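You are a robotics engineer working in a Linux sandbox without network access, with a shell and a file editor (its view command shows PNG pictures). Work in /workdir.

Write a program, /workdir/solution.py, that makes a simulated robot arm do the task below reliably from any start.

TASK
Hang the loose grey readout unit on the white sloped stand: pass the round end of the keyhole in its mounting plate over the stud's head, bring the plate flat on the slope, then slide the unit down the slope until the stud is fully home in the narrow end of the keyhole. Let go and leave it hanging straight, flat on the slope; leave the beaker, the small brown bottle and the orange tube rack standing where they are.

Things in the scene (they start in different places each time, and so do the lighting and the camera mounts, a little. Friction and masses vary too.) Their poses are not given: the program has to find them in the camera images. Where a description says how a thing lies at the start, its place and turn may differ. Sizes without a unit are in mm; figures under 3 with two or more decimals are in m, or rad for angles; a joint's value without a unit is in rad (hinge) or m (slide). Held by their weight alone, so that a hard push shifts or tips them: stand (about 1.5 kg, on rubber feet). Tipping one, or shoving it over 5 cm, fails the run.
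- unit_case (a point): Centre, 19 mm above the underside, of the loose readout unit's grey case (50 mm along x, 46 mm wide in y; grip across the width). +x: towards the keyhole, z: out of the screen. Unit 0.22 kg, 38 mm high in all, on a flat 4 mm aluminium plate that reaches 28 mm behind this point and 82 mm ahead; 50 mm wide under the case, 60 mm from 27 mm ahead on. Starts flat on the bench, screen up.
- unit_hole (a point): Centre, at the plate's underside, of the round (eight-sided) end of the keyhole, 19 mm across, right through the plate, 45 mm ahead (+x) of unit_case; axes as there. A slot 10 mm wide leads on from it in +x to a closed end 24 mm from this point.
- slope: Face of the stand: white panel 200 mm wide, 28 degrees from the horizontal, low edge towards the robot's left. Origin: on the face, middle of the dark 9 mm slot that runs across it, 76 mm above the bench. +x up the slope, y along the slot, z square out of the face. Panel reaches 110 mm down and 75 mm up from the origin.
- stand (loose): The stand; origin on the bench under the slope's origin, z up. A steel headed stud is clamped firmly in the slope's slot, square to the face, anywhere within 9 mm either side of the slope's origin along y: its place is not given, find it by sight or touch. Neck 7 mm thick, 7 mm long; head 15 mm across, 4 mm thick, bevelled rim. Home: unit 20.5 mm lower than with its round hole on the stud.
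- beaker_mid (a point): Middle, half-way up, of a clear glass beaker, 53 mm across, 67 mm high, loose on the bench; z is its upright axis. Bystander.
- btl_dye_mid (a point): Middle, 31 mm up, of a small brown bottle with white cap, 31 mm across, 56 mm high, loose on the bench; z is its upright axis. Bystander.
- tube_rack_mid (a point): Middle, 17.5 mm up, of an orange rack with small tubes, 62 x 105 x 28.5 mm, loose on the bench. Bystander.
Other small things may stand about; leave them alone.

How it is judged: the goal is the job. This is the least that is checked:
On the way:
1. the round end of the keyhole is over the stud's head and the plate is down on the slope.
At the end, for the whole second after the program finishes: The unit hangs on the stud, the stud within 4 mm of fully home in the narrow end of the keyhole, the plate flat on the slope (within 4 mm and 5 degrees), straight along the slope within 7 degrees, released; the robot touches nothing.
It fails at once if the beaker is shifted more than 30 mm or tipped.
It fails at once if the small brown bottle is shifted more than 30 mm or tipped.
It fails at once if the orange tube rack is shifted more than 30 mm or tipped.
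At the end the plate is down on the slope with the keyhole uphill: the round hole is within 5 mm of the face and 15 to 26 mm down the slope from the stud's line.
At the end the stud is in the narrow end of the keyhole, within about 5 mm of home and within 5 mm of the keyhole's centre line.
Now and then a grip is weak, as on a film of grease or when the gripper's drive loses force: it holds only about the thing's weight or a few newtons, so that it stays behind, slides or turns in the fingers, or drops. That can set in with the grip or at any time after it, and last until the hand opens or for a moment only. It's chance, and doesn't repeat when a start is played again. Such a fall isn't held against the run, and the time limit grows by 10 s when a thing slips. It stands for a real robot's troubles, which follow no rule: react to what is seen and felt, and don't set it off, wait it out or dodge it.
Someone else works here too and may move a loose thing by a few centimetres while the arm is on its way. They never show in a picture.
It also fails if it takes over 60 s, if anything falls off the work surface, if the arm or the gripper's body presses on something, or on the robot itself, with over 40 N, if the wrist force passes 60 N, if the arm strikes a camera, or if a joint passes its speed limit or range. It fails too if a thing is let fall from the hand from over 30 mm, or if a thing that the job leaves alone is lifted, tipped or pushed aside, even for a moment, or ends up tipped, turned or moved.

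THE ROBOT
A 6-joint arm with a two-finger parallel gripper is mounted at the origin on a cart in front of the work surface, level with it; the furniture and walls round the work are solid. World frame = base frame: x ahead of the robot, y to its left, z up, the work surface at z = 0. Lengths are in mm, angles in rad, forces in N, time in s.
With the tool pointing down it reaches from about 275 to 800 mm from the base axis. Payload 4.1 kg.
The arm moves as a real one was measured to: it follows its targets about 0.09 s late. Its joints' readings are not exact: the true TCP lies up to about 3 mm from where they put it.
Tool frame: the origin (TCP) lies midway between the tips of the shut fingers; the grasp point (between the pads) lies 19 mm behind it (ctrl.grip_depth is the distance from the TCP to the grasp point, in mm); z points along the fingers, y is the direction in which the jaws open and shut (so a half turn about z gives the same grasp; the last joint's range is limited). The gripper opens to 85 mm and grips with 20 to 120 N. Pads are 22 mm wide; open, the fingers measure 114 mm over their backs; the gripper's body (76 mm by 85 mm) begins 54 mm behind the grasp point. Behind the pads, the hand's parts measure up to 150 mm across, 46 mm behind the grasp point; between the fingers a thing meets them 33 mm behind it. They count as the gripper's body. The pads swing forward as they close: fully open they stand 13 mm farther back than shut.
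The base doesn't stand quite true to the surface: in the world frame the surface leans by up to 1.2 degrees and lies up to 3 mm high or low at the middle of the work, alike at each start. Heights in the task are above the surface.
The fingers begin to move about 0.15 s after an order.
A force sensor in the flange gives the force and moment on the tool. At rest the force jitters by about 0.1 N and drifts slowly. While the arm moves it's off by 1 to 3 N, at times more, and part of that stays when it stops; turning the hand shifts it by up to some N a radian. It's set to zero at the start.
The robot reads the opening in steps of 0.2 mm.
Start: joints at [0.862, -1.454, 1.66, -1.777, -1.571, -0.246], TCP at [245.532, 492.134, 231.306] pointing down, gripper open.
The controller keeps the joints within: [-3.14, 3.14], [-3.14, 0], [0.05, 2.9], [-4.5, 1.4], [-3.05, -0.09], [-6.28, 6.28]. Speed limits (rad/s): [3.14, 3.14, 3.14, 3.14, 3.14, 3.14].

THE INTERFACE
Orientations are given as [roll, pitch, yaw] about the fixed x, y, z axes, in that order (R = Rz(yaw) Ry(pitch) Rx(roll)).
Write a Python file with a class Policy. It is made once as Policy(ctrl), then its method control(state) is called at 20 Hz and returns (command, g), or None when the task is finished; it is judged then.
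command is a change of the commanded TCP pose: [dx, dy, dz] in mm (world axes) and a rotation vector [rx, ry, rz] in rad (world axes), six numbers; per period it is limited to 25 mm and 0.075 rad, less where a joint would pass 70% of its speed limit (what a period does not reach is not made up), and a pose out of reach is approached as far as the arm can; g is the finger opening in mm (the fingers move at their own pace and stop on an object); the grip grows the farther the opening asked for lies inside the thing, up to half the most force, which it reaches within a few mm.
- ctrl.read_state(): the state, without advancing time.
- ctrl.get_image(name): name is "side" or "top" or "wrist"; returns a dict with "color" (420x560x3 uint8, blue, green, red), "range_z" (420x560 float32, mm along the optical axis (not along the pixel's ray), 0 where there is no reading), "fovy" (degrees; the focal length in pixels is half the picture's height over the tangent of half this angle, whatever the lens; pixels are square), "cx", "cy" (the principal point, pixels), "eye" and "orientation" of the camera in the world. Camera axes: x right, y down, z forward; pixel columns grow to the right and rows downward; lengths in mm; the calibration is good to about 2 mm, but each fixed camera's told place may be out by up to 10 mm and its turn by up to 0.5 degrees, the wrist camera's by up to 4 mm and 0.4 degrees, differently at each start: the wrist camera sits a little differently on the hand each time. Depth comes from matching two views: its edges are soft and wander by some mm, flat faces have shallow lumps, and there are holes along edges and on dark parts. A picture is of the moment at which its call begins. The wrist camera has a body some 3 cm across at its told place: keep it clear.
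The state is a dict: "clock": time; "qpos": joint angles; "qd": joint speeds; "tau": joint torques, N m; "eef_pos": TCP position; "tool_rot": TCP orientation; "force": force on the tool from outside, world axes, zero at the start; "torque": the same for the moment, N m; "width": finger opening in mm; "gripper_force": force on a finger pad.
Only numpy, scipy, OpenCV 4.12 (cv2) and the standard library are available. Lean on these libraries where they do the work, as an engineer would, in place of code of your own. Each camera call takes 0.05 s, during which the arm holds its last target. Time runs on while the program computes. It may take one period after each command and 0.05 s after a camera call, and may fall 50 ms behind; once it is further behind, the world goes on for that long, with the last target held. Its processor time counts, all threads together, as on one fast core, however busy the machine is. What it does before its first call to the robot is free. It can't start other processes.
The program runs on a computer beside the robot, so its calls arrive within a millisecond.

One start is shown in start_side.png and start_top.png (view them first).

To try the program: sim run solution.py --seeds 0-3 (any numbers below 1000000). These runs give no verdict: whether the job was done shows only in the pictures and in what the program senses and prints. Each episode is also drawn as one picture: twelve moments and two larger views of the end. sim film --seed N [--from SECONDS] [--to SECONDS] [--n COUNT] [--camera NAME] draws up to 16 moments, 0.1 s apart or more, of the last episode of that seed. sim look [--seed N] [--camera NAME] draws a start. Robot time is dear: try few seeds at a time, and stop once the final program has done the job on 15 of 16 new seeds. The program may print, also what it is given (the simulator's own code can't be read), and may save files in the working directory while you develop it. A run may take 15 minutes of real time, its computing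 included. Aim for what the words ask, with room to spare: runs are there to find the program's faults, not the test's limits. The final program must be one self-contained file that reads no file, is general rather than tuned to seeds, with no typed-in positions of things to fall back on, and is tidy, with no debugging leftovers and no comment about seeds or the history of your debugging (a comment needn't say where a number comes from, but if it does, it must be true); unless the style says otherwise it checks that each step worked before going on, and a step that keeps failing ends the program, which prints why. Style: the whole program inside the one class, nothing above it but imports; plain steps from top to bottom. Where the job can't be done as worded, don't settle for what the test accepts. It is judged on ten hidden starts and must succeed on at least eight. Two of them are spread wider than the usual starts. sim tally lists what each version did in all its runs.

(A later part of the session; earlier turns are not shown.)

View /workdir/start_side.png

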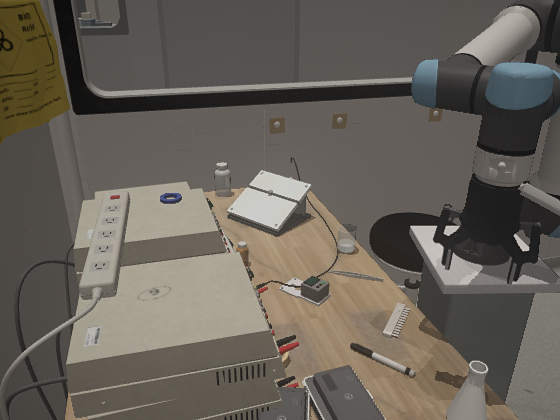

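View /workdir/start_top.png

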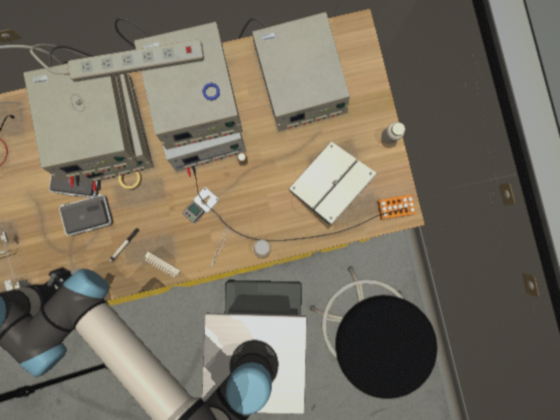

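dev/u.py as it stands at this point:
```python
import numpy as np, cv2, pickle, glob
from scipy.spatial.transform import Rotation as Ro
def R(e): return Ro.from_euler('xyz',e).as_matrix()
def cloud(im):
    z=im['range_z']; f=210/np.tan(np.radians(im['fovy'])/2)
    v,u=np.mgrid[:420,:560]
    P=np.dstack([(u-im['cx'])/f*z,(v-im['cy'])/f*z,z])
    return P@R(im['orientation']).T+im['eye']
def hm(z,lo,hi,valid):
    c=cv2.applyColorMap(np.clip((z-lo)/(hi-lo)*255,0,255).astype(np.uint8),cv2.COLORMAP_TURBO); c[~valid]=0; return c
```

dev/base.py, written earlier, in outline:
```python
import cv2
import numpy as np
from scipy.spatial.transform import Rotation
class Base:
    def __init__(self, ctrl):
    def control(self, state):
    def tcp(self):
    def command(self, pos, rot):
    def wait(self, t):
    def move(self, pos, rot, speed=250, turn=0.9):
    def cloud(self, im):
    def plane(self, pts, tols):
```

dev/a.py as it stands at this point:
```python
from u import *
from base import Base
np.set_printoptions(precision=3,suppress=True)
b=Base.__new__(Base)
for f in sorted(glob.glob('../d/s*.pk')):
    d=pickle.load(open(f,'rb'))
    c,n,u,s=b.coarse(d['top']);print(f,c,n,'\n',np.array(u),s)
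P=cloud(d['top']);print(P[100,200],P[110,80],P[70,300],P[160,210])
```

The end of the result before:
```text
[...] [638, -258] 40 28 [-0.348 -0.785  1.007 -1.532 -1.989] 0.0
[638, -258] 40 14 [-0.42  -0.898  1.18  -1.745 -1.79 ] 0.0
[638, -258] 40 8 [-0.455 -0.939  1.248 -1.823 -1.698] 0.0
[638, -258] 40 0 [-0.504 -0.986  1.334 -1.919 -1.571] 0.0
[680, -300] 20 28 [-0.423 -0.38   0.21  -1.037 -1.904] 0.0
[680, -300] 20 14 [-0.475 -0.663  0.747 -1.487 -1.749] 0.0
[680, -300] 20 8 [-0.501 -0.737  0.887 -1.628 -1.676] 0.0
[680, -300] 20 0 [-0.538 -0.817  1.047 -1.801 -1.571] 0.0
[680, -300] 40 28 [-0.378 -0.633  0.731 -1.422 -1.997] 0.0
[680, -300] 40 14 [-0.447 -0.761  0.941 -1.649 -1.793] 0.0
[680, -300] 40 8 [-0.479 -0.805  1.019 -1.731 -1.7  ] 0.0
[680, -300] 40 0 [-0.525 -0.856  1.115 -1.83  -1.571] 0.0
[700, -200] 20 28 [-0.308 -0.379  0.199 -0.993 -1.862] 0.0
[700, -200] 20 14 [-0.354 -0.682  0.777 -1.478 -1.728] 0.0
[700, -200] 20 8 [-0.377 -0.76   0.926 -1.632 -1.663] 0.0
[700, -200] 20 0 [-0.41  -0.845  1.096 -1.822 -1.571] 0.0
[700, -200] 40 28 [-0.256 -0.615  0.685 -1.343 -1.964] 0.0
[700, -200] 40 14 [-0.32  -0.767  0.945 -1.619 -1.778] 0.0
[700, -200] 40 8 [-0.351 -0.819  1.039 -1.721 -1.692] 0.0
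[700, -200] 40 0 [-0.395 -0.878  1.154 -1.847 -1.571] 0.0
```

```bash
cd /workdir; cat dev/base.py > dev/e1.py; cat >> dev/e1.py <<'E'

import pickle
class Policy(Base):
    def run(self):
        im=self.ctrl.get_image('top'); tag=int(im['eye'][0]*1000); log=[]
        c,n,u,s=self.coarse(im)
        _,yaw,x,y,_=u[0]
        def snap(name): log.append((name,self.ctrl.get_image('wrist'),self.state))
        rot=Rotation.from_euler('xyz',[np.pi,0,yaw]).as_matrix()
        yield from self.move(np.array([x,y,200]),rot)
        yield from self.move(np.array([x,y,100]),rot); yield from self.wait(.4); snap('u100')
        yield from self.move(np.array([x,y,60]),rot); yield from self.wait(.4); snap('u60')
        yield from self.move(np.array([x,y,200]),rot)
        cc,nn=s[0]; up=np.array([0,0,1.])-nn*nn[2]; up/=np.linalg.norm(up)
        rot=np.c_[up,np.cross(-nn,up),-nn]@Rotation.from_euler('y',-0.2).as_matrix()
        yield from self.move(cc+nn*120-up*30,rot); yield from self.wait(.4); snap('s120')
        yield from self.move(cc+nn*50-up*30,rot); yield from self.wait(.4); snap('s50')
        pickle.dump(log,open(f'/workdir/d/e{tag}.pk','wb'))
E
sim run dev/e1.py --seeds 1-3; cat > dev/a.py <<'E'
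from u import *
rows=[]
for f in sorted(glob.glob('../d/e*.pk')):
    rows.append(np.hstack([im['color'] for n,im,st in pickle.load(open(f,'rb'))]))
cv2.imwrite('../m.png',np.vstack(rows))
E
cd dev; python3 a.py
```

View /workdir/m.png

```text
seed 1: ran (12.24 s, 0.79 s of it while the program computed)
  peaks (forces smoothed over 0.04 s; joint_speed as a share of its limit): {'wrist_N': 1.63, 'joint_speed': 0.22}
seed 2: ran (13.53 s, 0.98 s of it while the program computed)
  peaks (forces smoothed over 0.04 s; joint_speed as a share of its limit): {'wrist_N': 1.62, 'joint_speed': 0.33}; upsets: ['unit was moved 19 mm at 3.4 s']
seed 3: ran (11.59 s, 0.79 s of it while the program computed)
  peaks (forces smoothed over 0.04 s; joint_speed as a share of its limit): {'wrist_N': 1.62, 'joint_speed': 0.35}; upsets: ['unit was moved 25 mm at 1.6 s']
seed 1 drawn, picture: /workdir/pics/film_9_1.png
seed 2 drawn, picture: /workdir/pics/film_9_2.png
seed 3 drawn, picture: /workdir/pics/film_9_3.png
3 run
```

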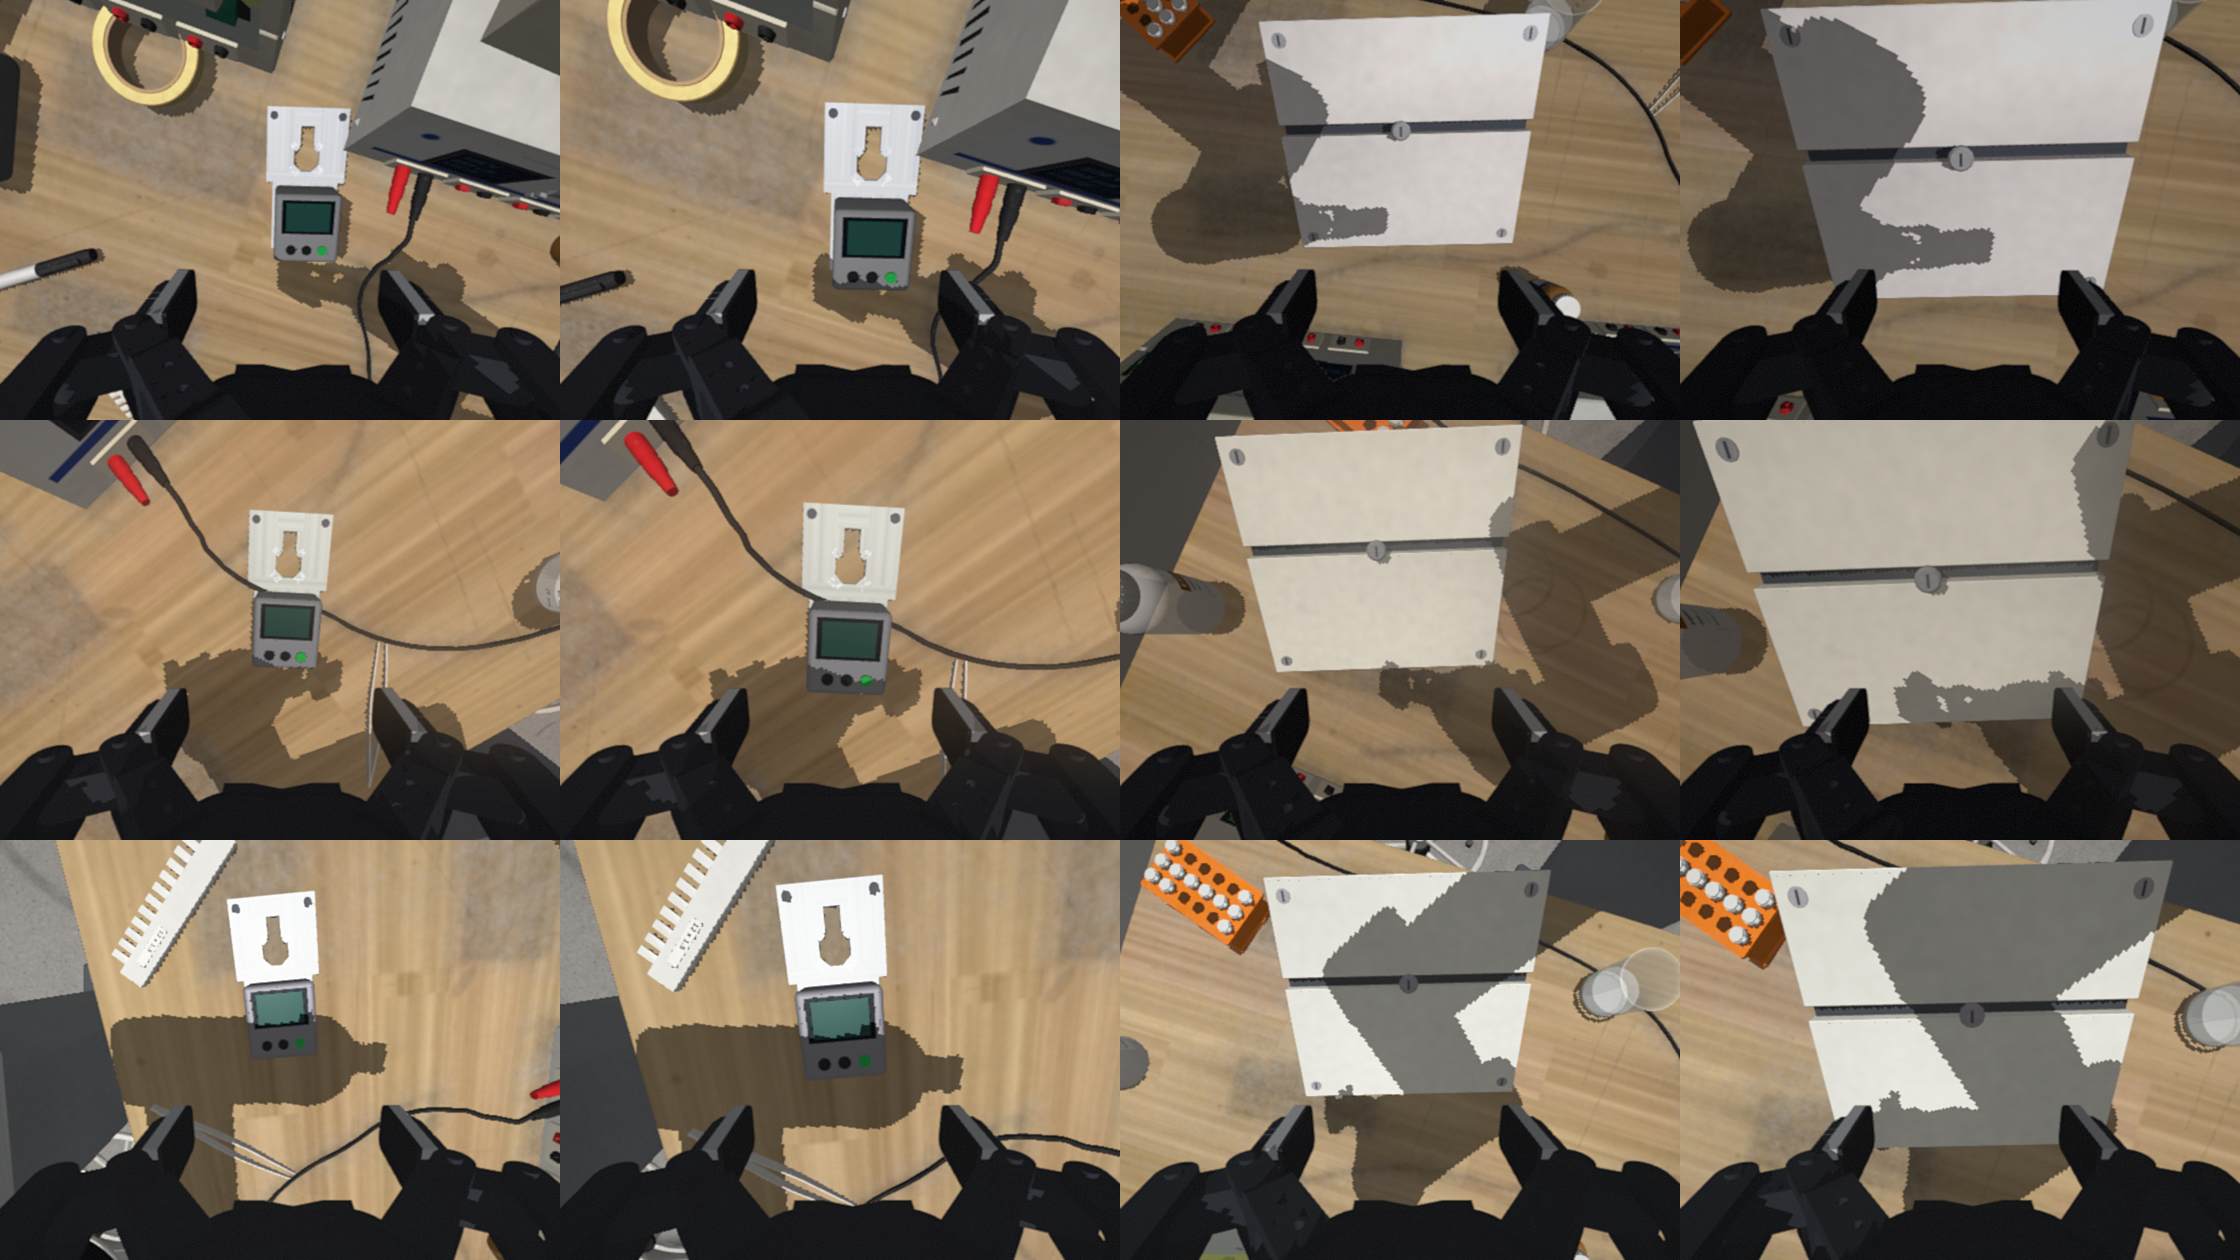

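```bash
cd /workdir; cat > dev/a.py <<'E'
from u import *
from base import Base
b=Base.__new__(Base)
rows=[]
for f in sorted(glob.glob('../d/e*.pk')):
    L=pickle.load(open(f,'rb'));r=[]
    im=L[1][1];P=cloud(im);ok=im['range_z']>0
    c,n=b.plane(P[ok&(abs(P[...,2])<15)],(6,3,2,1.5));H=(P-c)@n;print('bench',c,n)
    s=np.s_[20:300,200:380]
    r+=[im['color'][s],hm(H,-3,8,ok)[s],hm(H,30,42,ok)[s]]
    im=L[3][1];P=cloud(im);ok=im['range_z']>0
    c,n=b.plane(P[80:250,200:400][ok[80:250,200:400]],(6,3,2,1.5));H=(P-c)@n;print('slope',c,n,np.degrees(np.arccos(n[2])))
    r+=[im['color'][s],hm(H,-4,13,ok)[s]]
    rows.append(cv2.resize(np.hstack(r),None,fx=2,fy=2,interpolation=cv2.INTER_NEAREST))
cv2.imwrite('../m.png',np.vstack(rows))
E
cd dev; python3 a.py
```

View /workdir/m.png

```text
bench [519.18769173 305.23724462   0.63674668] [-0.00143046 -0.00929751  0.99995575]
slope [ 561.42817444 -110.46527822   67.21751071] [0.43103876 0.17697917 0.8848073 ] 27.772182972888828
bench [488.19078036 158.16998154   1.50037495] [ 0.00126592 -0.01326019  0.99991128]
slope [ 576.08346497 -265.56191869   68.3517578 ] [0.34778657 0.3050888  0.88654686] 27.55751690405338
bench [418.52916146 248.02188417   3.51526301] [ 0.00406776 -0.00886627  0.99995242]
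slope [ 513.44968121 -190.79360497   75.73333152] [0.38608146 0.25600173 0.88623034] 27.59668986163468
```

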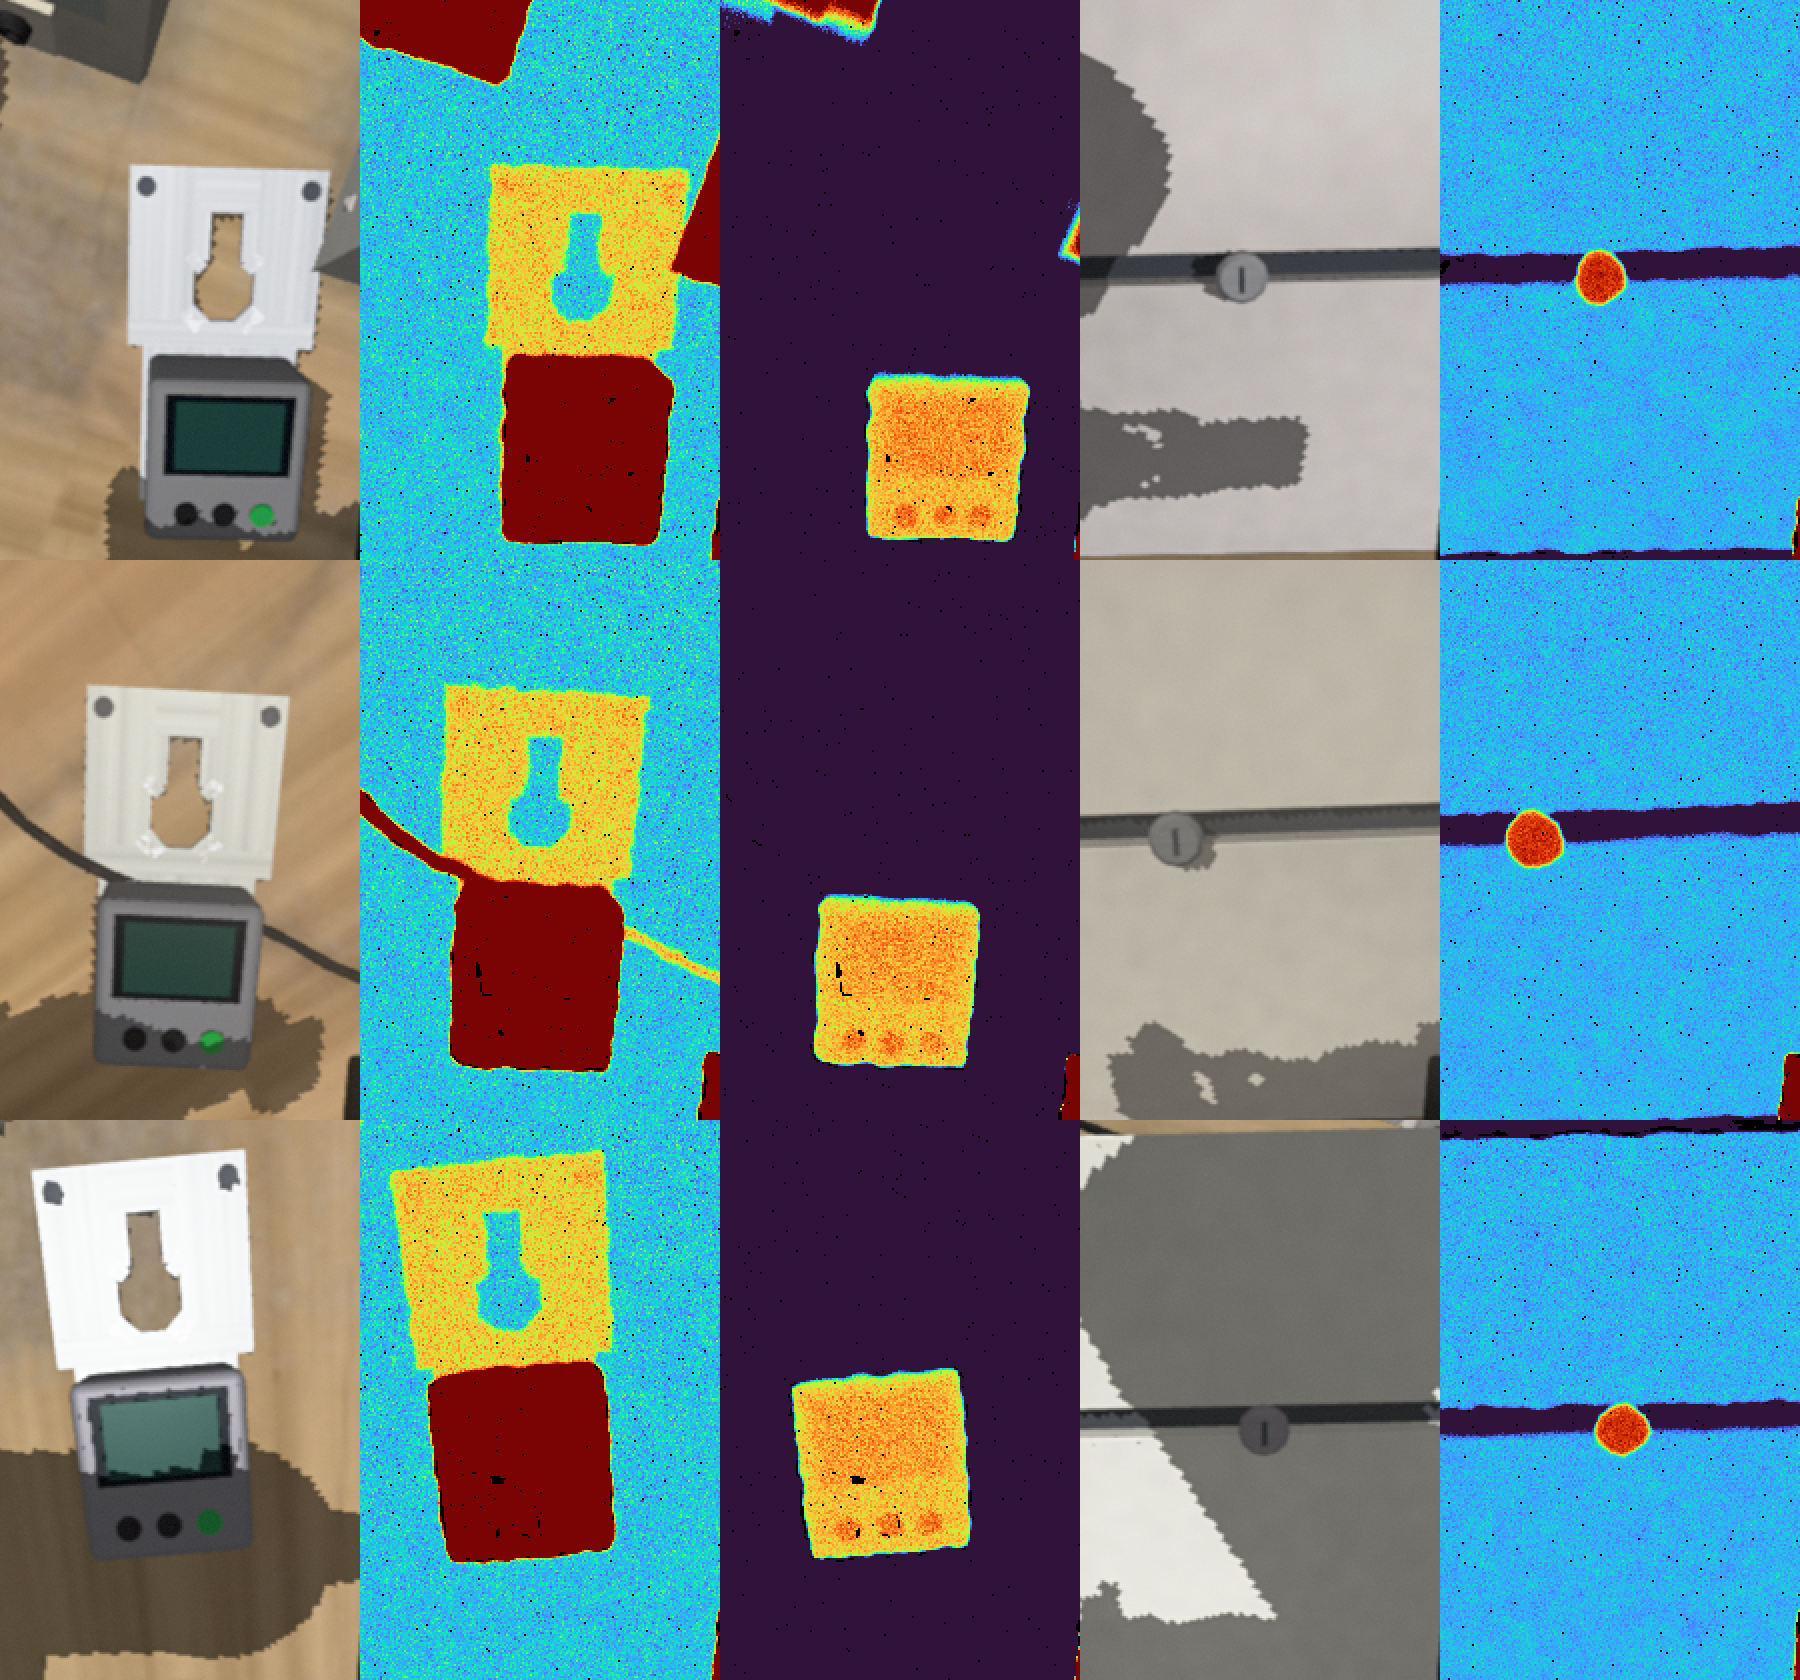

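```bash
cd /workdir; cat > solution.py <<'E'
import cv2
import numpy as np
from scipy.spatial import cKDTree
from scipy.spatial.transform import Rotation


class Policy:
    """Hangs the readout unit on the stand's stud.

    Poses are 4x4 matrices in the world, lengths in mm, angles in degrees.
    Unit frame: on the plate's underside below the case's centre, x to the keyhole, z out of the screen.
    Stud frame: on the slope's face at the stud's axis, x up the slope, z out of the face.
    Steps are generators that yield one command a period and raise RuntimeError when their check fails.
    """

    RATE = 20
    TRIES = 4
    LAST_START = 50.0       # s; a try begun later than this could not end in time

    PLATE = 4.0             # thickness
    CASE_TOP = 38.0
    CASE_WIDTH = 46.0
    HOLE_X = 45.0           # round end of the keyhole, unit frame
    HOME_X = 65.5           # stud's axis when fully home, unit frame
    HEAD_TOP = 11.0         # stud's head above the face
    SLOPE = 28.0
    STUD_HEIGHT = 76.0      # slope's origin above the bench

    OPEN, SHUT = 64.0, 30.0
    CARRY_HEIGHT = 95.0     # TCP height that takes the plate over the beaker, whose glass gives no depth
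    TOUCH, BUMP = 5.0, 12.0  # N

    # Balls (x, y, z, radius) that cover the hand with its camera and wrist, and the unit.
    HAND = np.array([[69, 0, -142, 20], [0, 50, -65, 25], [0, -50, -65, 25], [0, 0, -110, 45],
                     [0, 0, -170, 45], [0, 0, -230, 50], [0, 0, -280, 60]], float)
    FINGERS = np.array([[0, 35, -15, 15], [0, -35, -15, 15]], float)
    UNIT = np.array([[x, y, 8, 10] for x in (-20, 25, 75) for y in (-22, 22)], float)

    def __init__(self, ctrl):
        self.ctrl = ctrl
        self.rng = np.random.default_rng(0)
        self.opening = self.OPEN
        self.state = None
        self.target = None      # commanded TCP pose
        self.held = None        # unit's pose in the tool frame while it is gripped
        self.picked_at = None   # unit's pose where it was last lifted from the bench
        self.on_slope = False   # the plate is resting on the slope
        self.stud = None
        self.bench_up = None
        self.obstacles = None
        self.steps = self.run()

    def control(self, state):
        self.state = state
        if self.target is None:
            self.target = self.tcp()
        return next(self.steps, None)

    # ------------------------------------------------------------------ the job

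    def run(self):
        start = self.tcp()
        for attempt in range(self.TRIES):
            try:
                if not self.on_slope:
                    if attempt:
                        yield from self.clear_the_view(start)
                    unit = self.survey()
                else:
                    unit = self.see_unit(self.look(), self.stud @ self.pose(-self.HOME_X))
                unit = yield from self.approach(unit)
                hooked = self.is_hooked(unit)
                yield from self.grip(unit)
                if not hooked:
                    yield from self.lift(unit)
                    yield from self.carry()
                    yield from self.put_over_stud()
                yield from self.slide_home()
                yield from self.let_go()
                self.check_hanging()
                return
            except RuntimeError as fault:
                print(f"{self.state['clock']:.1f} s, try {attempt + 1}: {fault}")
                last = fault.args[0]
            yield from self.make_safe()
            if self.state['clock'] > self.LAST_START:
                break
        print(f"Giving up: {last}")

    def survey(self):
        """Finds the stand, the obstacles and the unit roughly, from above. Returns the unit's pose."""
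        view = self.look('top')
        points = view['points']
        work = view['valid'] & (points[..., 0] > 250) & (np.hypot(points[..., 0], points[..., 1]) < 900)
        centre, self.bench_up = self.fit_plane(points[work & (np.abs(points[..., 2]) < 25)], 4.0)
        height = cv2.medianBlur(np.where(view['valid'], (points - centre) @ self.bench_up, 0).astype(np.float32), 3)
        pale = cv2.cvtColor(view['color'], cv2.COLOR_BGR2HSV)[..., 1] < 50
        self.stud = self.spot_stand(view, work & pale, height, centre)
        unit = self.spot_unit(view, work, height, pale)
        local = self.into(unit, points)
        own = (np.abs(local[..., 0]) < 40) & (np.abs(local[..., 1]) < 38) & (local[..., 2] < 55)
        self.obstacles = cKDTree(points[work & (height > 20) & (height < 225) & ~own])
        return unit

    def approach(self, unit):
        """Brings the open fingers just above the case, looking again until the unit stays where it was seen."""
        self.opening = self.OPEN
        self.grasp = self.choose_grasp(unit)
        if not self.on_slope:
            yield from self.travel(self.pose(z=100) @ unit @ self.grasp)
            unit = self.see_unit(self.look(), unit, far=True)
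            self.grasp = self.choose_grasp(unit)
        for _ in range(4):
            above = unit @ self.grasp @ self.pose(z=-42)
            if np.linalg.norm((above - self.target)[:2, 3]) > 40 or self.gap(above, self.target)[1] > 30:
                yield from self.travel(self.pose(z=40) @ above)
            yield from self.move(above, speed=150)
            yield from self.settle()
            before, unit = unit, self.see_unit(self.look(), unit, far=True)
            shift, turn = self.gap(before, unit)
            if shift < 4 and turn < 4:
                return unit
        raise RuntimeError('the unit does not stay in one place')

    def choose_grasp(self, unit):
        """Tool pose in the unit frame. Leaning towards the keyhole here keeps the hand more upright at the stand."""
        grasps = [self.pose(6, 0, 28, pitch=lean) @ self.pose(roll=180) @ self.pose(z=19) for lean in (12, 6, 0)]
        hung = self.stud @ self.pose(-self.HOME_X)
        return max(grasps, key=lambda g: min(30, *(self.clearance(u @ g, self.HAND[[0, 4, 5, 6]]) for u in (unit, hung))))

    def is_hooked(self, unit):
        """Whether the unit already lies on the slope with the stud through its keyhole."""
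        self.on_slope = False
        if self.gap(unit, self.stud @ self.pose(-self.HOME_X))[0] < 60:
            self.stud = self.see_stud(self.look())
            x, y, z = self.into(unit, self.stud[:3, 3])
            self.on_slope = abs(x - 55) < 18 and abs(y) < 8 and abs(z) < 4
        return self.on_slope

    def grip(self, unit):
        if (yield from self.push(unit @ self.grasp, 45, self.BUMP)):
            raise RuntimeError('the hand met something on its way down to the case')
        self.opening = self.SHUT
        yield from self.wait(0.8)
        if abs(self.state['width'] - self.CASE_WIDTH) > 5:
            raise RuntimeError(f"the fingers shut to {self.state['width']:.0f} mm, not on the case")
        self.held = np.linalg.inv(self.tcp()) @ unit
        self.see_held(self.look())

    def lift(self, unit):
        """Lifts in two stages and checks after each that the unit has come along unmoved."""
        if unit[2, 2] > 0.99:
            self.picked_at = unit
        for rise, speed in ((18, 60), (max(25, self.CARRY_HEIGHT - 18 - self.target[2, 3]), 150)):
            before = self.held
            yield from self.move(self.pose(*rise * unit[:3, 2]) @ self.target, speed)
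            yield from self.wait(0.2)
            self.see_held(self.look())
            shift, turn = self.gap(before, self.held)
            if shift > 3 or turn > 4:
                raise RuntimeError(f'the unit slipped {shift:.0f} mm and {turn:.0f} degrees in the lift')

    def carry(self):
        """Takes the unit over the slope, to one side of the stud so that the camera sees both, and finds the stud."""
        self.side = np.sign(self.into(self.stud, self.target[:3, 3])[1])
        yield from self.travel(self.tool_for(self.stud @ self.pose(-self.HOLE_X, 85 * self.side, 55)))
        view = self.look()
        self.see_held(view)
        self.stud = self.see_stud(view)

    def put_over_stud(self):
        """Lines the round hole up with the stud and lowers the plate until it touches the slope."""
        for _ in range(3):
            yield from self.move(self.tool_for(self.stud @ self.pose(-self.HOLE_X, 52 * self.side, 24)), 120)
            yield from self.settle()
            view = self.look()
            self.see_held(view)
            self.stud = self.see_stud(view)
            yield from self.move(self.tool_for(self.stud @ self.pose(-self.HOLE_X, 0, 17)), 100)
            yield from self.settle()
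            if self.see_held(self.look()) > 1.5:
                continue
            yield from self.push(self.tool_for(self.stud @ self.pose(-self.HOLE_X, 0, 2)), 9, self.TOUCH)
            x, y, z = self.stud_in_unit()
            if np.hypot(x - self.HOLE_X, y) < 4 and z > -4.5:
                self.on_slope = True
                yield from self.press_flat()
                return
            yield from self.move(self.pose(*22 * self.stud[:3, 2]) @ self.target, 80)
        raise RuntimeError('the round hole would not go over the stud')

    def press_flat(self):
        """Feels for the face, then eases off so that the plate rests on it lightly."""
        x, y, z = self.into(self.stud, (self.target @ self.held)[:3, 3])
        yield from self.push(self.pose(*-(z + 1.0) * self.stud[:3, 2]) @ self.target, 3, 3.0)

    def slide_home(self):
        """Centres the keyhole on the stud and slides the unit down the slope to the slot's end."""
        for _ in range(3):
            x, y, z = self.stud_in_unit()
            if x > self.HOME_X - 1.5 and abs(y) < 2.5 and self.gap(self.tcp() @ self.held, self.stud)[1] < 3:
                yield from self.press_flat()
                return
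            yield from self.push(self.tool_for(self.stud @ self.pose(-x, 0, 0.8)), 6, self.BUMP)
            if x < self.HOME_X - 3:
                if (yield from self.push(self.tool_for(self.stud @ self.pose(2.5 - self.HOME_X, 0, 0.8)), 12, self.TOUCH)):
                    continue
            yield from self.push(self.tool_for(self.stud @ self.pose(-1.0 - self.HOME_X, 0, 0.8)), 4, 3.5)
        raise RuntimeError('the unit would not slide home')

    def let_go(self):
        self.opening = self.OPEN
        self.held = None
        yield from self.wait(0.7)
        yield from self.move(self.target @ self.pose(z=-45), 100)
        yield from self.settle()

    def check_hanging(self):
        view = self.look()
        unit = self.see_unit(view, self.stud @ self.pose(-self.HOME_X))
        self.stud = self.see_stud(view)
        x, y, z = self.into(unit, self.stud[:3, 3])
        turn = self.gap(unit, self.stud)[1]
        report = f'stud {self.HOME_X - x:.1f} mm from home, {y:.1f} mm aside, plate {-z:.1f} mm up, {turn:.1f} degrees askew'
        if abs(self.HOME_X - x) > 2.5 or abs(y) > 2.5 or abs(z) > 2 or turn > 4:
            raise RuntimeError(f'not hanging properly: {report}')
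        print(f'Hung: {report}')

    # ------------------------------------------------------------------ after a fault

    def make_safe(self):
        """Leaves the unit resting on something and the hand open and clear of it."""
        if self.held is not None and not self.on_slope and self.picked_at is not None:
            try:
                yield from self.set_down()
            except RuntimeError as fault:
                print(f"{self.state['clock']:.1f} s, setting down: {fault}")
        yield from self.let_go()
        if self.on_slope:
            try:
                self.see_unit(self.look(), self.stud @ self.pose(-self.HOME_X))
            except RuntimeError:
                self.on_slope = False

    def set_down(self):
        """Puts the unit back where it was lifted from."""
        rest = self.picked_at @ self.grasp
        if np.linalg.norm((rest - self.target)[:2, 3]) > 20:
            yield from self.travel(self.pose(z=80) @ rest)
        try:
            self.see_held(self.look())
            hanging = self.into(self.picked_at, self.out_of(rest @ self.held, self.UNIT[:, :3] - [0, 0, 8]))
            drop = max(0, -hanging[:, 2].min())
        except RuntimeError:
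            drop = 60
        if self.target[2, 3] > rest[2, 3] + drop + 8:
            yield from self.move(self.pose(z=drop + 8) @ rest, 120)
        yield from self.push(self.pose(z=1) @ rest, 15, self.BUMP)

    def clear_the_view(self, start):
        """Takes the hand, upright, back to where it started: out of the top camera's way."""
        yield from self.travel(self.pose(*start[:3, 3], roll=180, yaw=self.heading(self.target)))

    # ------------------------------------------------------------------ seeing from above

    def spot_stand(self, view, mask, height, bench):
        """The panel is the largest pale patch that has the slope's gradient."""
        pixel = view['points'][..., 2].clip(0, 120)
        pixel = (view['eye'][2] - pixel) / view['focal']
        gradient = np.hypot(*np.gradient(cv2.GaussianBlur(height, (0, 0), 2))) / pixel
        mask = mask & (np.abs(gradient - np.tan(np.radians(self.SLOPE))) < 0.25) & (height > 15) & (height < 120)
        for patch in self.patches(cv2.morphologyEx(mask.astype(np.uint8), cv2.MORPH_OPEN, np.ones((3, 3))), 300):
            centre, normal = self.fit_plane(view['points'][patch], 4.0)
            if abs(np.degrees(np.arccos(normal @ self.bench_up)) - self.SLOPE) < 5:
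                face = self.frame(centre, normal, self.bench_up)
                x, y, z = np.moveaxis(self.into(face, view['points']), -1, 0)
                on_face = view['valid'] & (np.abs(z) < 6) & (np.abs(x) < 130) & (np.abs(y) < 160) & (height > 35)
                uphill = (self.STUD_HEIGHT - (centre - bench) @ self.bench_up) / np.sin(np.radians(self.SLOPE))
                return face @ self.pose(uphill, np.median(y[on_face]))
        raise RuntimeError('the stand is not in sight')

    def spot_unit(self, view, work, height, pale):
        """The case is a small raised patch with a green screen; its plate lies pale on one side of it."""
        points, green = view['points'], self.green(view) & work & (height > 20) & (height < 160)
        raised = cv2.morphologyEx((work & (height > 22)).astype(np.uint8), cv2.MORPH_OPEN, np.ones((3, 3)))
        cases = [patch for patch in self.patches(raised, 120) if patch.sum() < 450]
        best, best_score = None, 0.7
        for patch in cases + self.patches(green, 15):
            top = np.median(points[patch], axis=0)
            near = work & (np.hypot(points[..., 0] - top[0], points[..., 1] - top[1]) < 95)
            offset, is_pale, is_green = points[near] - top, pale[near], green[near]
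            radius = np.hypot(offset[:, 0], offset[:, 1])
            level = np.abs(offset[:, 2]) < 12
            shape = level[radius < 18].mean() - level[(radius > 38) & (radius < 48)].mean()
            screen = min(1, is_green[radius < 22].sum() / 30)
            for yaw in range(0, 360, 6):
                x, y, z = self.into(self.pose(yaw=yaw), offset).T
                on_plate = (x > 28) & (x < 82) & (np.abs(y) < 30)
                plate = np.sum(on_plate & is_pale & (z < -5)) / max(1, on_plate.sum())
                if plate * (shape + screen) > best_score:
                    best_score = plate * (shape + screen)
                    best = self.pose(*top, yaw=yaw) @ self.pose(z=-self.CASE_TOP)
        if best is None:
            raise RuntimeError('the unit is not in sight, screen up')
        return best

    # ------------------------------------------------------------------ seeing from the wrist

    def see_unit(self, view, guess, far=False):
        """The unit's pose, from its plate's outline: sought near the guess, or else round the green screen."""
        unit, score = self.fit_plate(view, guess, 10, 8) if not far else (guess, 0)
        if score < 0.6:
            for patch in self.patches(self.green(view) & view['valid'], 200)[:3]:
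                centre, normal = self.fit_plane(view['points'][patch], 1.0)
                start = self.frame(centre, normal, guess[:3, 0]) @ self.pose(z=-self.CASE_TOP)
                unit, score = self.fit_plate(view, start, 20, 180)
                if score >= 0.6:
                    break
        if score < 0.6 and far:
            points = view['points'][view['valid']]
            centre, normal = self.fit_plane(points[np.abs(self.into(guess, points)[:, 2]) < 20], 1.5)
            under = guess[:3, 3] - normal * ((guess[:3, 3] - centre) @ normal)
            unit, score = self.fit_plate(view, self.frame(under, normal, guess[:3, 0]), 60, 40)
        if score < 0.6:
            raise RuntimeError('the wrist camera does not see the unit')
        return unit

    def see_held(self, view):
        """Updates the unit's pose in the hand. Returns how far the keyhole has moved there."""
        before, tool = self.held, self.tcp()
        held = np.linalg.inv(tool) @ self.see_unit(view, tool @ before)
        shift, turn = self.gap(held, np.linalg.inv(self.grasp))
        self.held = held
        if shift > 20 or turn > 20:
            raise RuntimeError(f'the unit has slipped {shift:.0f} mm and {turn:.0f} degrees in the fingers')
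        return self.gap(before @ self.pose(self.HOLE_X), held @ self.pose(self.HOLE_X))[0]

    def see_stud(self, view):
        """The stud frame, from the face's plane and the head standing proud of it."""
        points = view['points'][view['valid']][::3]
        x, y, z = self.into(self.stud, points).T
        centre, normal = self.fit_plane(points[(x > -80) & (x < 70) & (np.abs(y) < 100) & (np.abs(z) < 35)], 1.0)
        if abs(np.degrees(np.arccos(normal @ self.bench_up)) - self.SLOPE) > 4:
            raise RuntimeError('the wrist camera does not see the slope')
        under = self.stud[:3, 3] - normal * ((self.stud[:3, 3] - centre) @ normal)
        head = self.frame(under, normal, self.bench_up) @ self.pose(z=self.HEAD_TOP)
        for cell, reach in ((1.0, 75), (0.2, 2)):
            head, score = self.match(view, head, self.head_shape, (-12, 12, 12), cell, reach, [0], 3.0)
        if score < 0.5:
            raise RuntimeError('the wrist camera does not see the stud')
        return head @ self.pose(z=-self.HEAD_TOP)

    def stud_in_unit(self):
        """Measures unit and stud in one picture, so that the camera's mounting error cancels."""
        view = self.look()
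        self.see_held(view)
        try:
            self.stud = self.see_stud(view)
        except RuntimeError:
            if self.on_slope:
                raise
            return np.full(3, np.inf)
        return self.into(self.tcp() @ self.held, self.stud[:3, 3])

    def fit_plate(self, view, unit, reach, spin):
        """Alternates, coarse to fine, between matching the plate's outline and fitting its plane."""
        top = unit @ self.pose(z=self.PLATE)
        points = view['points'][view['valid']]
        points = points[np.linalg.norm(points - top[:3, 3], axis=1) < 100 + reach][::2]
        for cell, reach, spin, step in ((1.5, reach, spin, 4), (0.6, 5, 4, 1), (0.25, 1.5, 0.9, 0.3)):
            turns = np.arange(-spin, spin + step / 2, step)
            top, score = self.match(view, top, self.plate_shape, (29, 88, 36), cell, reach, turns, 2.0)
            x, y, z = self.into(top, points).T
            inside = (x > 30) & (x < 79) & (np.abs(y) < 27) & ((np.abs(y) > 13) | (x > 72)) & (np.abs(z) < 6)
            if inside.sum() < 200:
                return unit, 0
            centre, normal = self.fit_plane(points[inside], 1.0)
            top = self.frame(top[:3, 3] - normal * ((top[:3, 3] - centre) @ normal), normal, top[:3, 0])
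        return top @ self.pose(z=-self.PLATE), score

    def plate_shape(self, x, y):
        dx, dy = np.abs(x - self.HOLE_X), np.abs(y)
        hole = (np.maximum(dx, dy) < 9.5) & (dx + dy < 9.5 * np.sqrt(2))
        slot = (x > self.HOLE_X) & (x < self.HOLE_X + 24) & (dy < 5)
        return (x < 82) & (dy < 30) & ~hole & ~slot

    @staticmethod
    def head_shape(x, y):
        return np.hypot(x, y) < 7.5

    def match(self, view, plane, shape, box, cell, reach, turns, depth):
        """Slides and turns a flat shape in a plane to where the points lie in the plane inside it and below outside.

        box is the shape's extent (least x, most x, half width). Points well above the plane say nothing.
        Returns the shape's pose and a score of at most 1.
        """
        height = ((view['points'] - plane[:3, 3]) @ plane[:3, 2]).astype(np.float32)
        evidence = np.where(view['valid'] & (height < 2 * depth), np.clip(1 + 2 * height / depth, -1, 1), 0)
        x, y = np.meshgrid(np.arange(box[0], box[1], cell), np.arange(-box[2], box[2] + cell / 2, cell))
        inside = shape(x, y)
        template = np.where(inside, 0.5 / inside.sum(), -0.5 / (~inside).sum()).astype(np.float32)
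        pad = int(reach / cell)
        grid = np.array([[cell, 0, box[0] - pad * cell], [0, cell, -box[2] - pad * cell], [0, 0, 0], [0, 0, 1]])
        size = (x.shape[1] + 2 * pad, x.shape[0] + 2 * pad)
        best, best_score = plane, -1
        for turn in turns:
            turned = plane @ self.pose(yaw=turn)
            flat = cv2.warpPerspective(evidence, view['project'] @ turned @ grid, size,
                                       flags=cv2.INTER_LINEAR | cv2.WARP_INVERSE_MAP)
            _, score, _, (col, row) = cv2.minMaxLoc(cv2.matchTemplate(flat, template, cv2.TM_CCORR))
            if score > best_score:
                best, best_score = turned @ self.pose((col - pad) * cell, (row - pad) * cell), score
        return best, best_score

    # ------------------------------------------------------------------ pictures

    def look(self, camera='wrist'):
        image = self.ctrl.get_image(camera)
        depth = image['range_z']
        focal = depth.shape[0] / 2 / np.tan(np.radians(image['fovy']) / 2)
        eye = self.pose(*image['eye'], *np.degrees(image['orientation']))
        row, col = np.indices(depth.shape, np.float32)
        rays = np.dstack([(col - image['cx']) / focal * depth, (row - image['cy']) / focal * depth, depth])
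        lens = np.array([[focal, 0, image['cx']], [0, focal, image['cy']], [0, 0, 1]])
        return {'color': image['color'], 'valid': depth > 0, 'points': self.out_of(eye, rays), 'focal': focal,
                'eye': eye[:3, 3], 'project': lens @ np.linalg.inv(eye)[:3]}

    @staticmethod
    def green(view):
        hue, saturation, value = cv2.split(cv2.cvtColor(view['color'], cv2.COLOR_BGR2HSV))
        return (hue > 62) & (hue < 92) & (saturation > 45) & (value > 15)

    @staticmethod
    def patches(mask, least):
        """Connected patches of at least so many pixels, largest first."""
        _, labels, stats, _ = cv2.connectedComponentsWithStats(mask.astype(np.uint8))
        areas = stats[:, cv2.CC_STAT_AREA]
        return [labels == i for i in np.argsort(-areas) if i and areas[i] >= least]

    def fit_plane(self, points, tolerance):
        """The plane through most of the points (RANSAC, then least squares): a point on it and its upward normal."""
        if len(points) < 50:
            raise RuntimeError('too few depth readings')
        points = points[::max(1, len(points) // 3000)]
        a, b, c = points[self.rng.integers(len(points), size=(3, 80))]
        normals = np.cross(b - a, c - a)
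        sizes = np.linalg.norm(normals, axis=1)
        near = np.abs(points @ normals.T - np.sum(a * normals, axis=1)) < tolerance * sizes
        keep = near[:, near.sum(axis=0).argmax()]
        for _ in range(3):
            centre = points[keep].mean(axis=0)
            normal = np.linalg.eigh(np.cov(points[keep].T))[1][:, 0]
            keep = np.abs((points - centre) @ normal) < 1.3 * tolerance
        return centre, normal * np.sign(normal[2])

    # ------------------------------------------------------------------ moving

    def travel(self, goal):
        """Goes to a pose by the lowest of a set of arches that clears the obstacles."""
        balls = np.vstack([self.HAND, self.FINGERS])
        if self.held is not None:
            balls = np.vstack([balls, np.c_[self.out_of(self.held, self.UNIT[:, :3]), self.UNIT[:, 3]]])
        ends = (self.target, goal)
        margin = min(25, *(self.clearance(end, balls) - 2 for end in ends))
        for level in np.arange(self.CARRY_HEIGHT + 5, 290, 15):
            up, over = (self.pose(z=max(0, level - end[2, 3])) @ end for end in ends)
            path = self.path(up, over)[0]
            if all(self.clearance(path(s), balls) >= margin for s in np.linspace(0, 1, 16)):
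                break
        speed = 400 if self.held is None else 280
        for stop in (up, over, goal):
            if max(self.gap(stop, self.target)) > 0.5:
                yield from self.move(stop, speed)
        yield from self.settle()

    def clearance(self, tool, balls):
        distance = self.obstacles.query(self.out_of(tool, balls[:, :3]), distance_upper_bound=100)[0]
        return np.min(distance - balls[:, 3])

    def path(self, start, goal):
        """A straight path as a function of 0..1, with its length and turn. It spins the way the last joint has room."""
        spin = (self.heading(goal) - self.heading(start) + 180) % 360 - 180
        swing = np.arctan2(goal[1, 3], goal[0, 3]) - np.arctan2(start[1, 3], start[0, 3])
        if abs(spin) > 30 and abs(self.state['qpos'][5] + swing - np.radians(spin)) > 5.5:
            spin -= 360 * np.sign(spin)
        tilt = Rotation.from_matrix((self.pose(yaw=-spin) @ goal)[:3, :3] @ start[:3, :3].T).as_rotvec()
        shift = (goal - start)[:3, 3]

        def at(s):
            pose = self.pose(*(start[:3, 3] + s * shift), yaw=s * spin)
            pose[:3, :3] = pose[:3, :3] @ Rotation.from_rotvec(s * tilt).as_matrix() @ start[:3, :3]
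            return pose

        return at, np.linalg.norm(shift), np.hypot(spin, np.degrees(np.linalg.norm(tilt)))

    def move(self, goal, speed):
        """A free move that starts and stops smoothly; speed is its peak in mm/s."""
        at, length, turn = self.path(self.target, goal)
        periods = int(self.RATE * max(1.5 * length / speed, 1.5 * turn / 75, np.sqrt(length / 300), 0.1)) + 1
        for s in np.linspace(0, 1, periods + 1)[1:]:
            yield self.command(at(s * s * (3 - 2 * s)))

    def push(self, goal, speed, limit):
        """A slow move that stops when the force changes by the limit. Returns whether it did."""
        at, length, turn = self.path(self.target, goal)
        periods = int(self.RATE * max(length / speed, turn / 10)) + 1
        rest = np.array(self.state['force'])
        sent = [self.target] * 3
        for s in np.r_[np.linspace(0, 1, periods + 1)[1:], 1, 1, 1]:
            sent.append(at(s))
            yield self.command(sent[-1])
            if np.linalg.norm(self.state['force'] - rest) > limit:
                yield self.command(sent[-4])   # the arm lags its targets: go back to where it first touched
                yield from self.wait(0.2)
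                return True
        return False

    def settle(self):
        """Waits for the arm to come to rest in free air, and takes up any part of the moves that was not made."""
        yield from self.wait(0.25)
        if max(self.gap(self.target, self.tcp())) > 1.5:
            yield from self.wait(0.2)
            self.target = self.tcp()

    def wait(self, seconds):
        for _ in range(round(seconds * self.RATE)):
            yield self.command(self.target)

    def command(self, goal):
        if self.held is not None and self.state['width'] < self.CASE_WIDTH - 8:
            self.held = None
            raise RuntimeError('the unit has dropped from the fingers')
        turn = Rotation.from_matrix(goal[:3, :3] @ self.target[:3, :3].T).as_rotvec()
        step = np.r_[(goal - self.target)[:3, 3], turn]
        self.target = goal
        return step, self.opening

    # ------------------------------------------------------------------ geometry

    def tcp(self):
        return self.pose(*self.state['eef_pos'], *np.degrees(self.state['tool_rot']))

    def tool_for(self, unit):
        return unit @ np.linalg.inv(self.held)

    @staticmethod
    def pose(x=0, y=0, z=0, roll=0, pitch=0, yaw=0):
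        pose = np.eye(4)
        pose[:3, :3] = Rotation.from_euler('xyz', [roll, pitch, yaw], degrees=True).as_matrix()
        pose[:3, 3] = x, y, z
        return pose

    @staticmethod
    def frame(origin, z_axis, towards):
        """The pose with this origin and z axis whose x axis is nearest to a direction."""
        y_axis = np.cross(z_axis, towards)
        y_axis /= np.linalg.norm(y_axis)
        return np.vstack([np.c_[np.cross(y_axis, z_axis), y_axis, z_axis, origin], [0, 0, 0, 1]])

    @staticmethod
    def into(pose, points):
        return (points - pose[:3, 3]) @ pose[:3, :3]

    @staticmethod
    def out_of(pose, points):
        return points @ pose[:3, :3].T + pose[:3, 3]

    @staticmethod
    def heading(pose):
        return np.degrees(np.arctan2(pose[1, 0], pose[0, 0]))

    @staticmethod
    def gap(a, b):
        """Distance and angle between two poses."""
        turn = Rotation.from_matrix(a[:3, :3].T @ b[:3, :3]).magnitude()
        return np.linalg.norm((a - b)[:3, 3]), np.degrees(turn)
E
cat > dev/t.py <<'E'
from u import *
import sys,time; sys.path.insert(0,'..')
from solution import Policy
np.set_printoptions(precision=2,suppress=True)
class C:
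    def get_image(s,n): return s.im
c=C();p=Policy(c)
def d6(T): return np.r_[T[:3,3],Ro.from_matrix(T[:3,:3]).as_euler('xyz',degrees=True)]
om=p.match
def m(*a):
    r=om(*a);print('   m',a[4],round(r[1],2),end='');return r
p.match=m
if __name__=='__main__':
  for f in sorted(glob.glob('../d/s*.pk')):
    c.im=pickle.load(open(f,'rb'))['top'];t=time.process_time();u=p.survey();print(f,d6(u),d6(p.stud),time.process_time()-t)
    e=f.replace('/s','/e')
    if glob.glob(e):
        for n,im,st in pickle.load(open(e,'rb')):
            c.im=im;t=time.process_time();v=p.look()
            r=p.see_unit(v,u,True) if n[0]=='u' else p.see_stud(v)
            print('\n ',n,d6(r),round(time.process_time()-t,2))
E
cd dev; OMP_NUM_THREADS=1 python3 t.py
```

```text
../d/s407820.pk [418.06 241.43  -9.19   0.     0.    -6.  ] [ 518.13 -157.94   66.63   -0.66  -28.   -150.61] 1.519289034
../d/s418931.pk [527.42 268.09   0.4    0.     0.    36.  ] [ 561.49 -120.45   74.1    -0.76  -28.44 -156.25] 0.9022241819999999
   m 1.5 0.53   m 0.6 0.74   m 0.25 0.73
  u100 [534.3  254.3   -0.     0.38  -0.5   33.7 ] 0.83
   m 1.5 0.47   m 0.6 0.76   m 0.25 0.76
  u60 [533.77 254.78   0.11   0.41  -0.47  33.29] 0.41
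   m 1.0 0.68   m 0.2 0.68
  s120 [ 557.75 -124.67   71.66   -0.75  -27.79 -156.05] 0.04
   m 1.0 0.68   m 0.2 0.67
  s50 [ 557.67 -125.59   72.1    -0.75  -27.8  -156.04] 0.04
../d/s429067.pk [461.79 174.42  -4.5    0.     0.   -24.  ] [ 576.95 -276.69   64.31   -0.89  -27.28 -137.46] 0.14140471300000002
   m 1.5 0.6   m 0.6 0.78   m 0.25 0.78
  u100 [466.9  167.86   1.75   0.59   0.23 -23.29] 0.58
   m 1.5 0.38   m 0.6 0.8   m 0.25 0.8
  u60 [467.1  167.9    1.62   0.58   0.33 -23.6 ] 0.42
   m 1.0 0.6   m 0.2 0.6
  s120 [ 588.83 -292.84   73.11   -0.89  -27.54 -136.79] 0.04
   m 1.0 0.73   m 0.2 0.73
  s50 [ 588.32 -293.31   73.12   -0.89  -27.55 -136.85] 0.04
../d/s432064.pk [ 531.15  286.28   -9.27    0.      0.   -108.  ] [ 511.12 -126.59   65.41   -0.74  -28.19 -150.46] 0.13705998100000016
../d/s433701.pk [399.37 207.31   5.43   0.     0.   102.  ] [ 512.37 -202.01   82.16   -0.29  -27.73 -145.81] 0.13072155399999996
   m 1.5 0.58   m 0.6 0.8   m 0.25 0.8
  u100 [390.4  238.88   3.64   0.11  -0.59 105.1 ] 0.48
   m 1.5 0.67   m 0.6 0.81   m 0.25 0.81
  u60 [390.55 238.87   3.42   0.21  -0.66 105.  ] 0.5
   m 1.0 0.71   m 0.2 0.71
  s120 [ 517.48 -195.15   75.6    -0.29  -27.61 -145.86] 0.04
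   m 1.0 0.7   m 0.2 0.7
  s50 [ 516.63 -195.73   75.79   -0.29  -27.61 -145.89] 0.05
../d/s434258.pk [500.   173.87   2.98   0.     0.    -6.  ] [ 628.93 -262.31   74.65   -0.7   -27.85 -156.5 ] 0.12264023800000068
```

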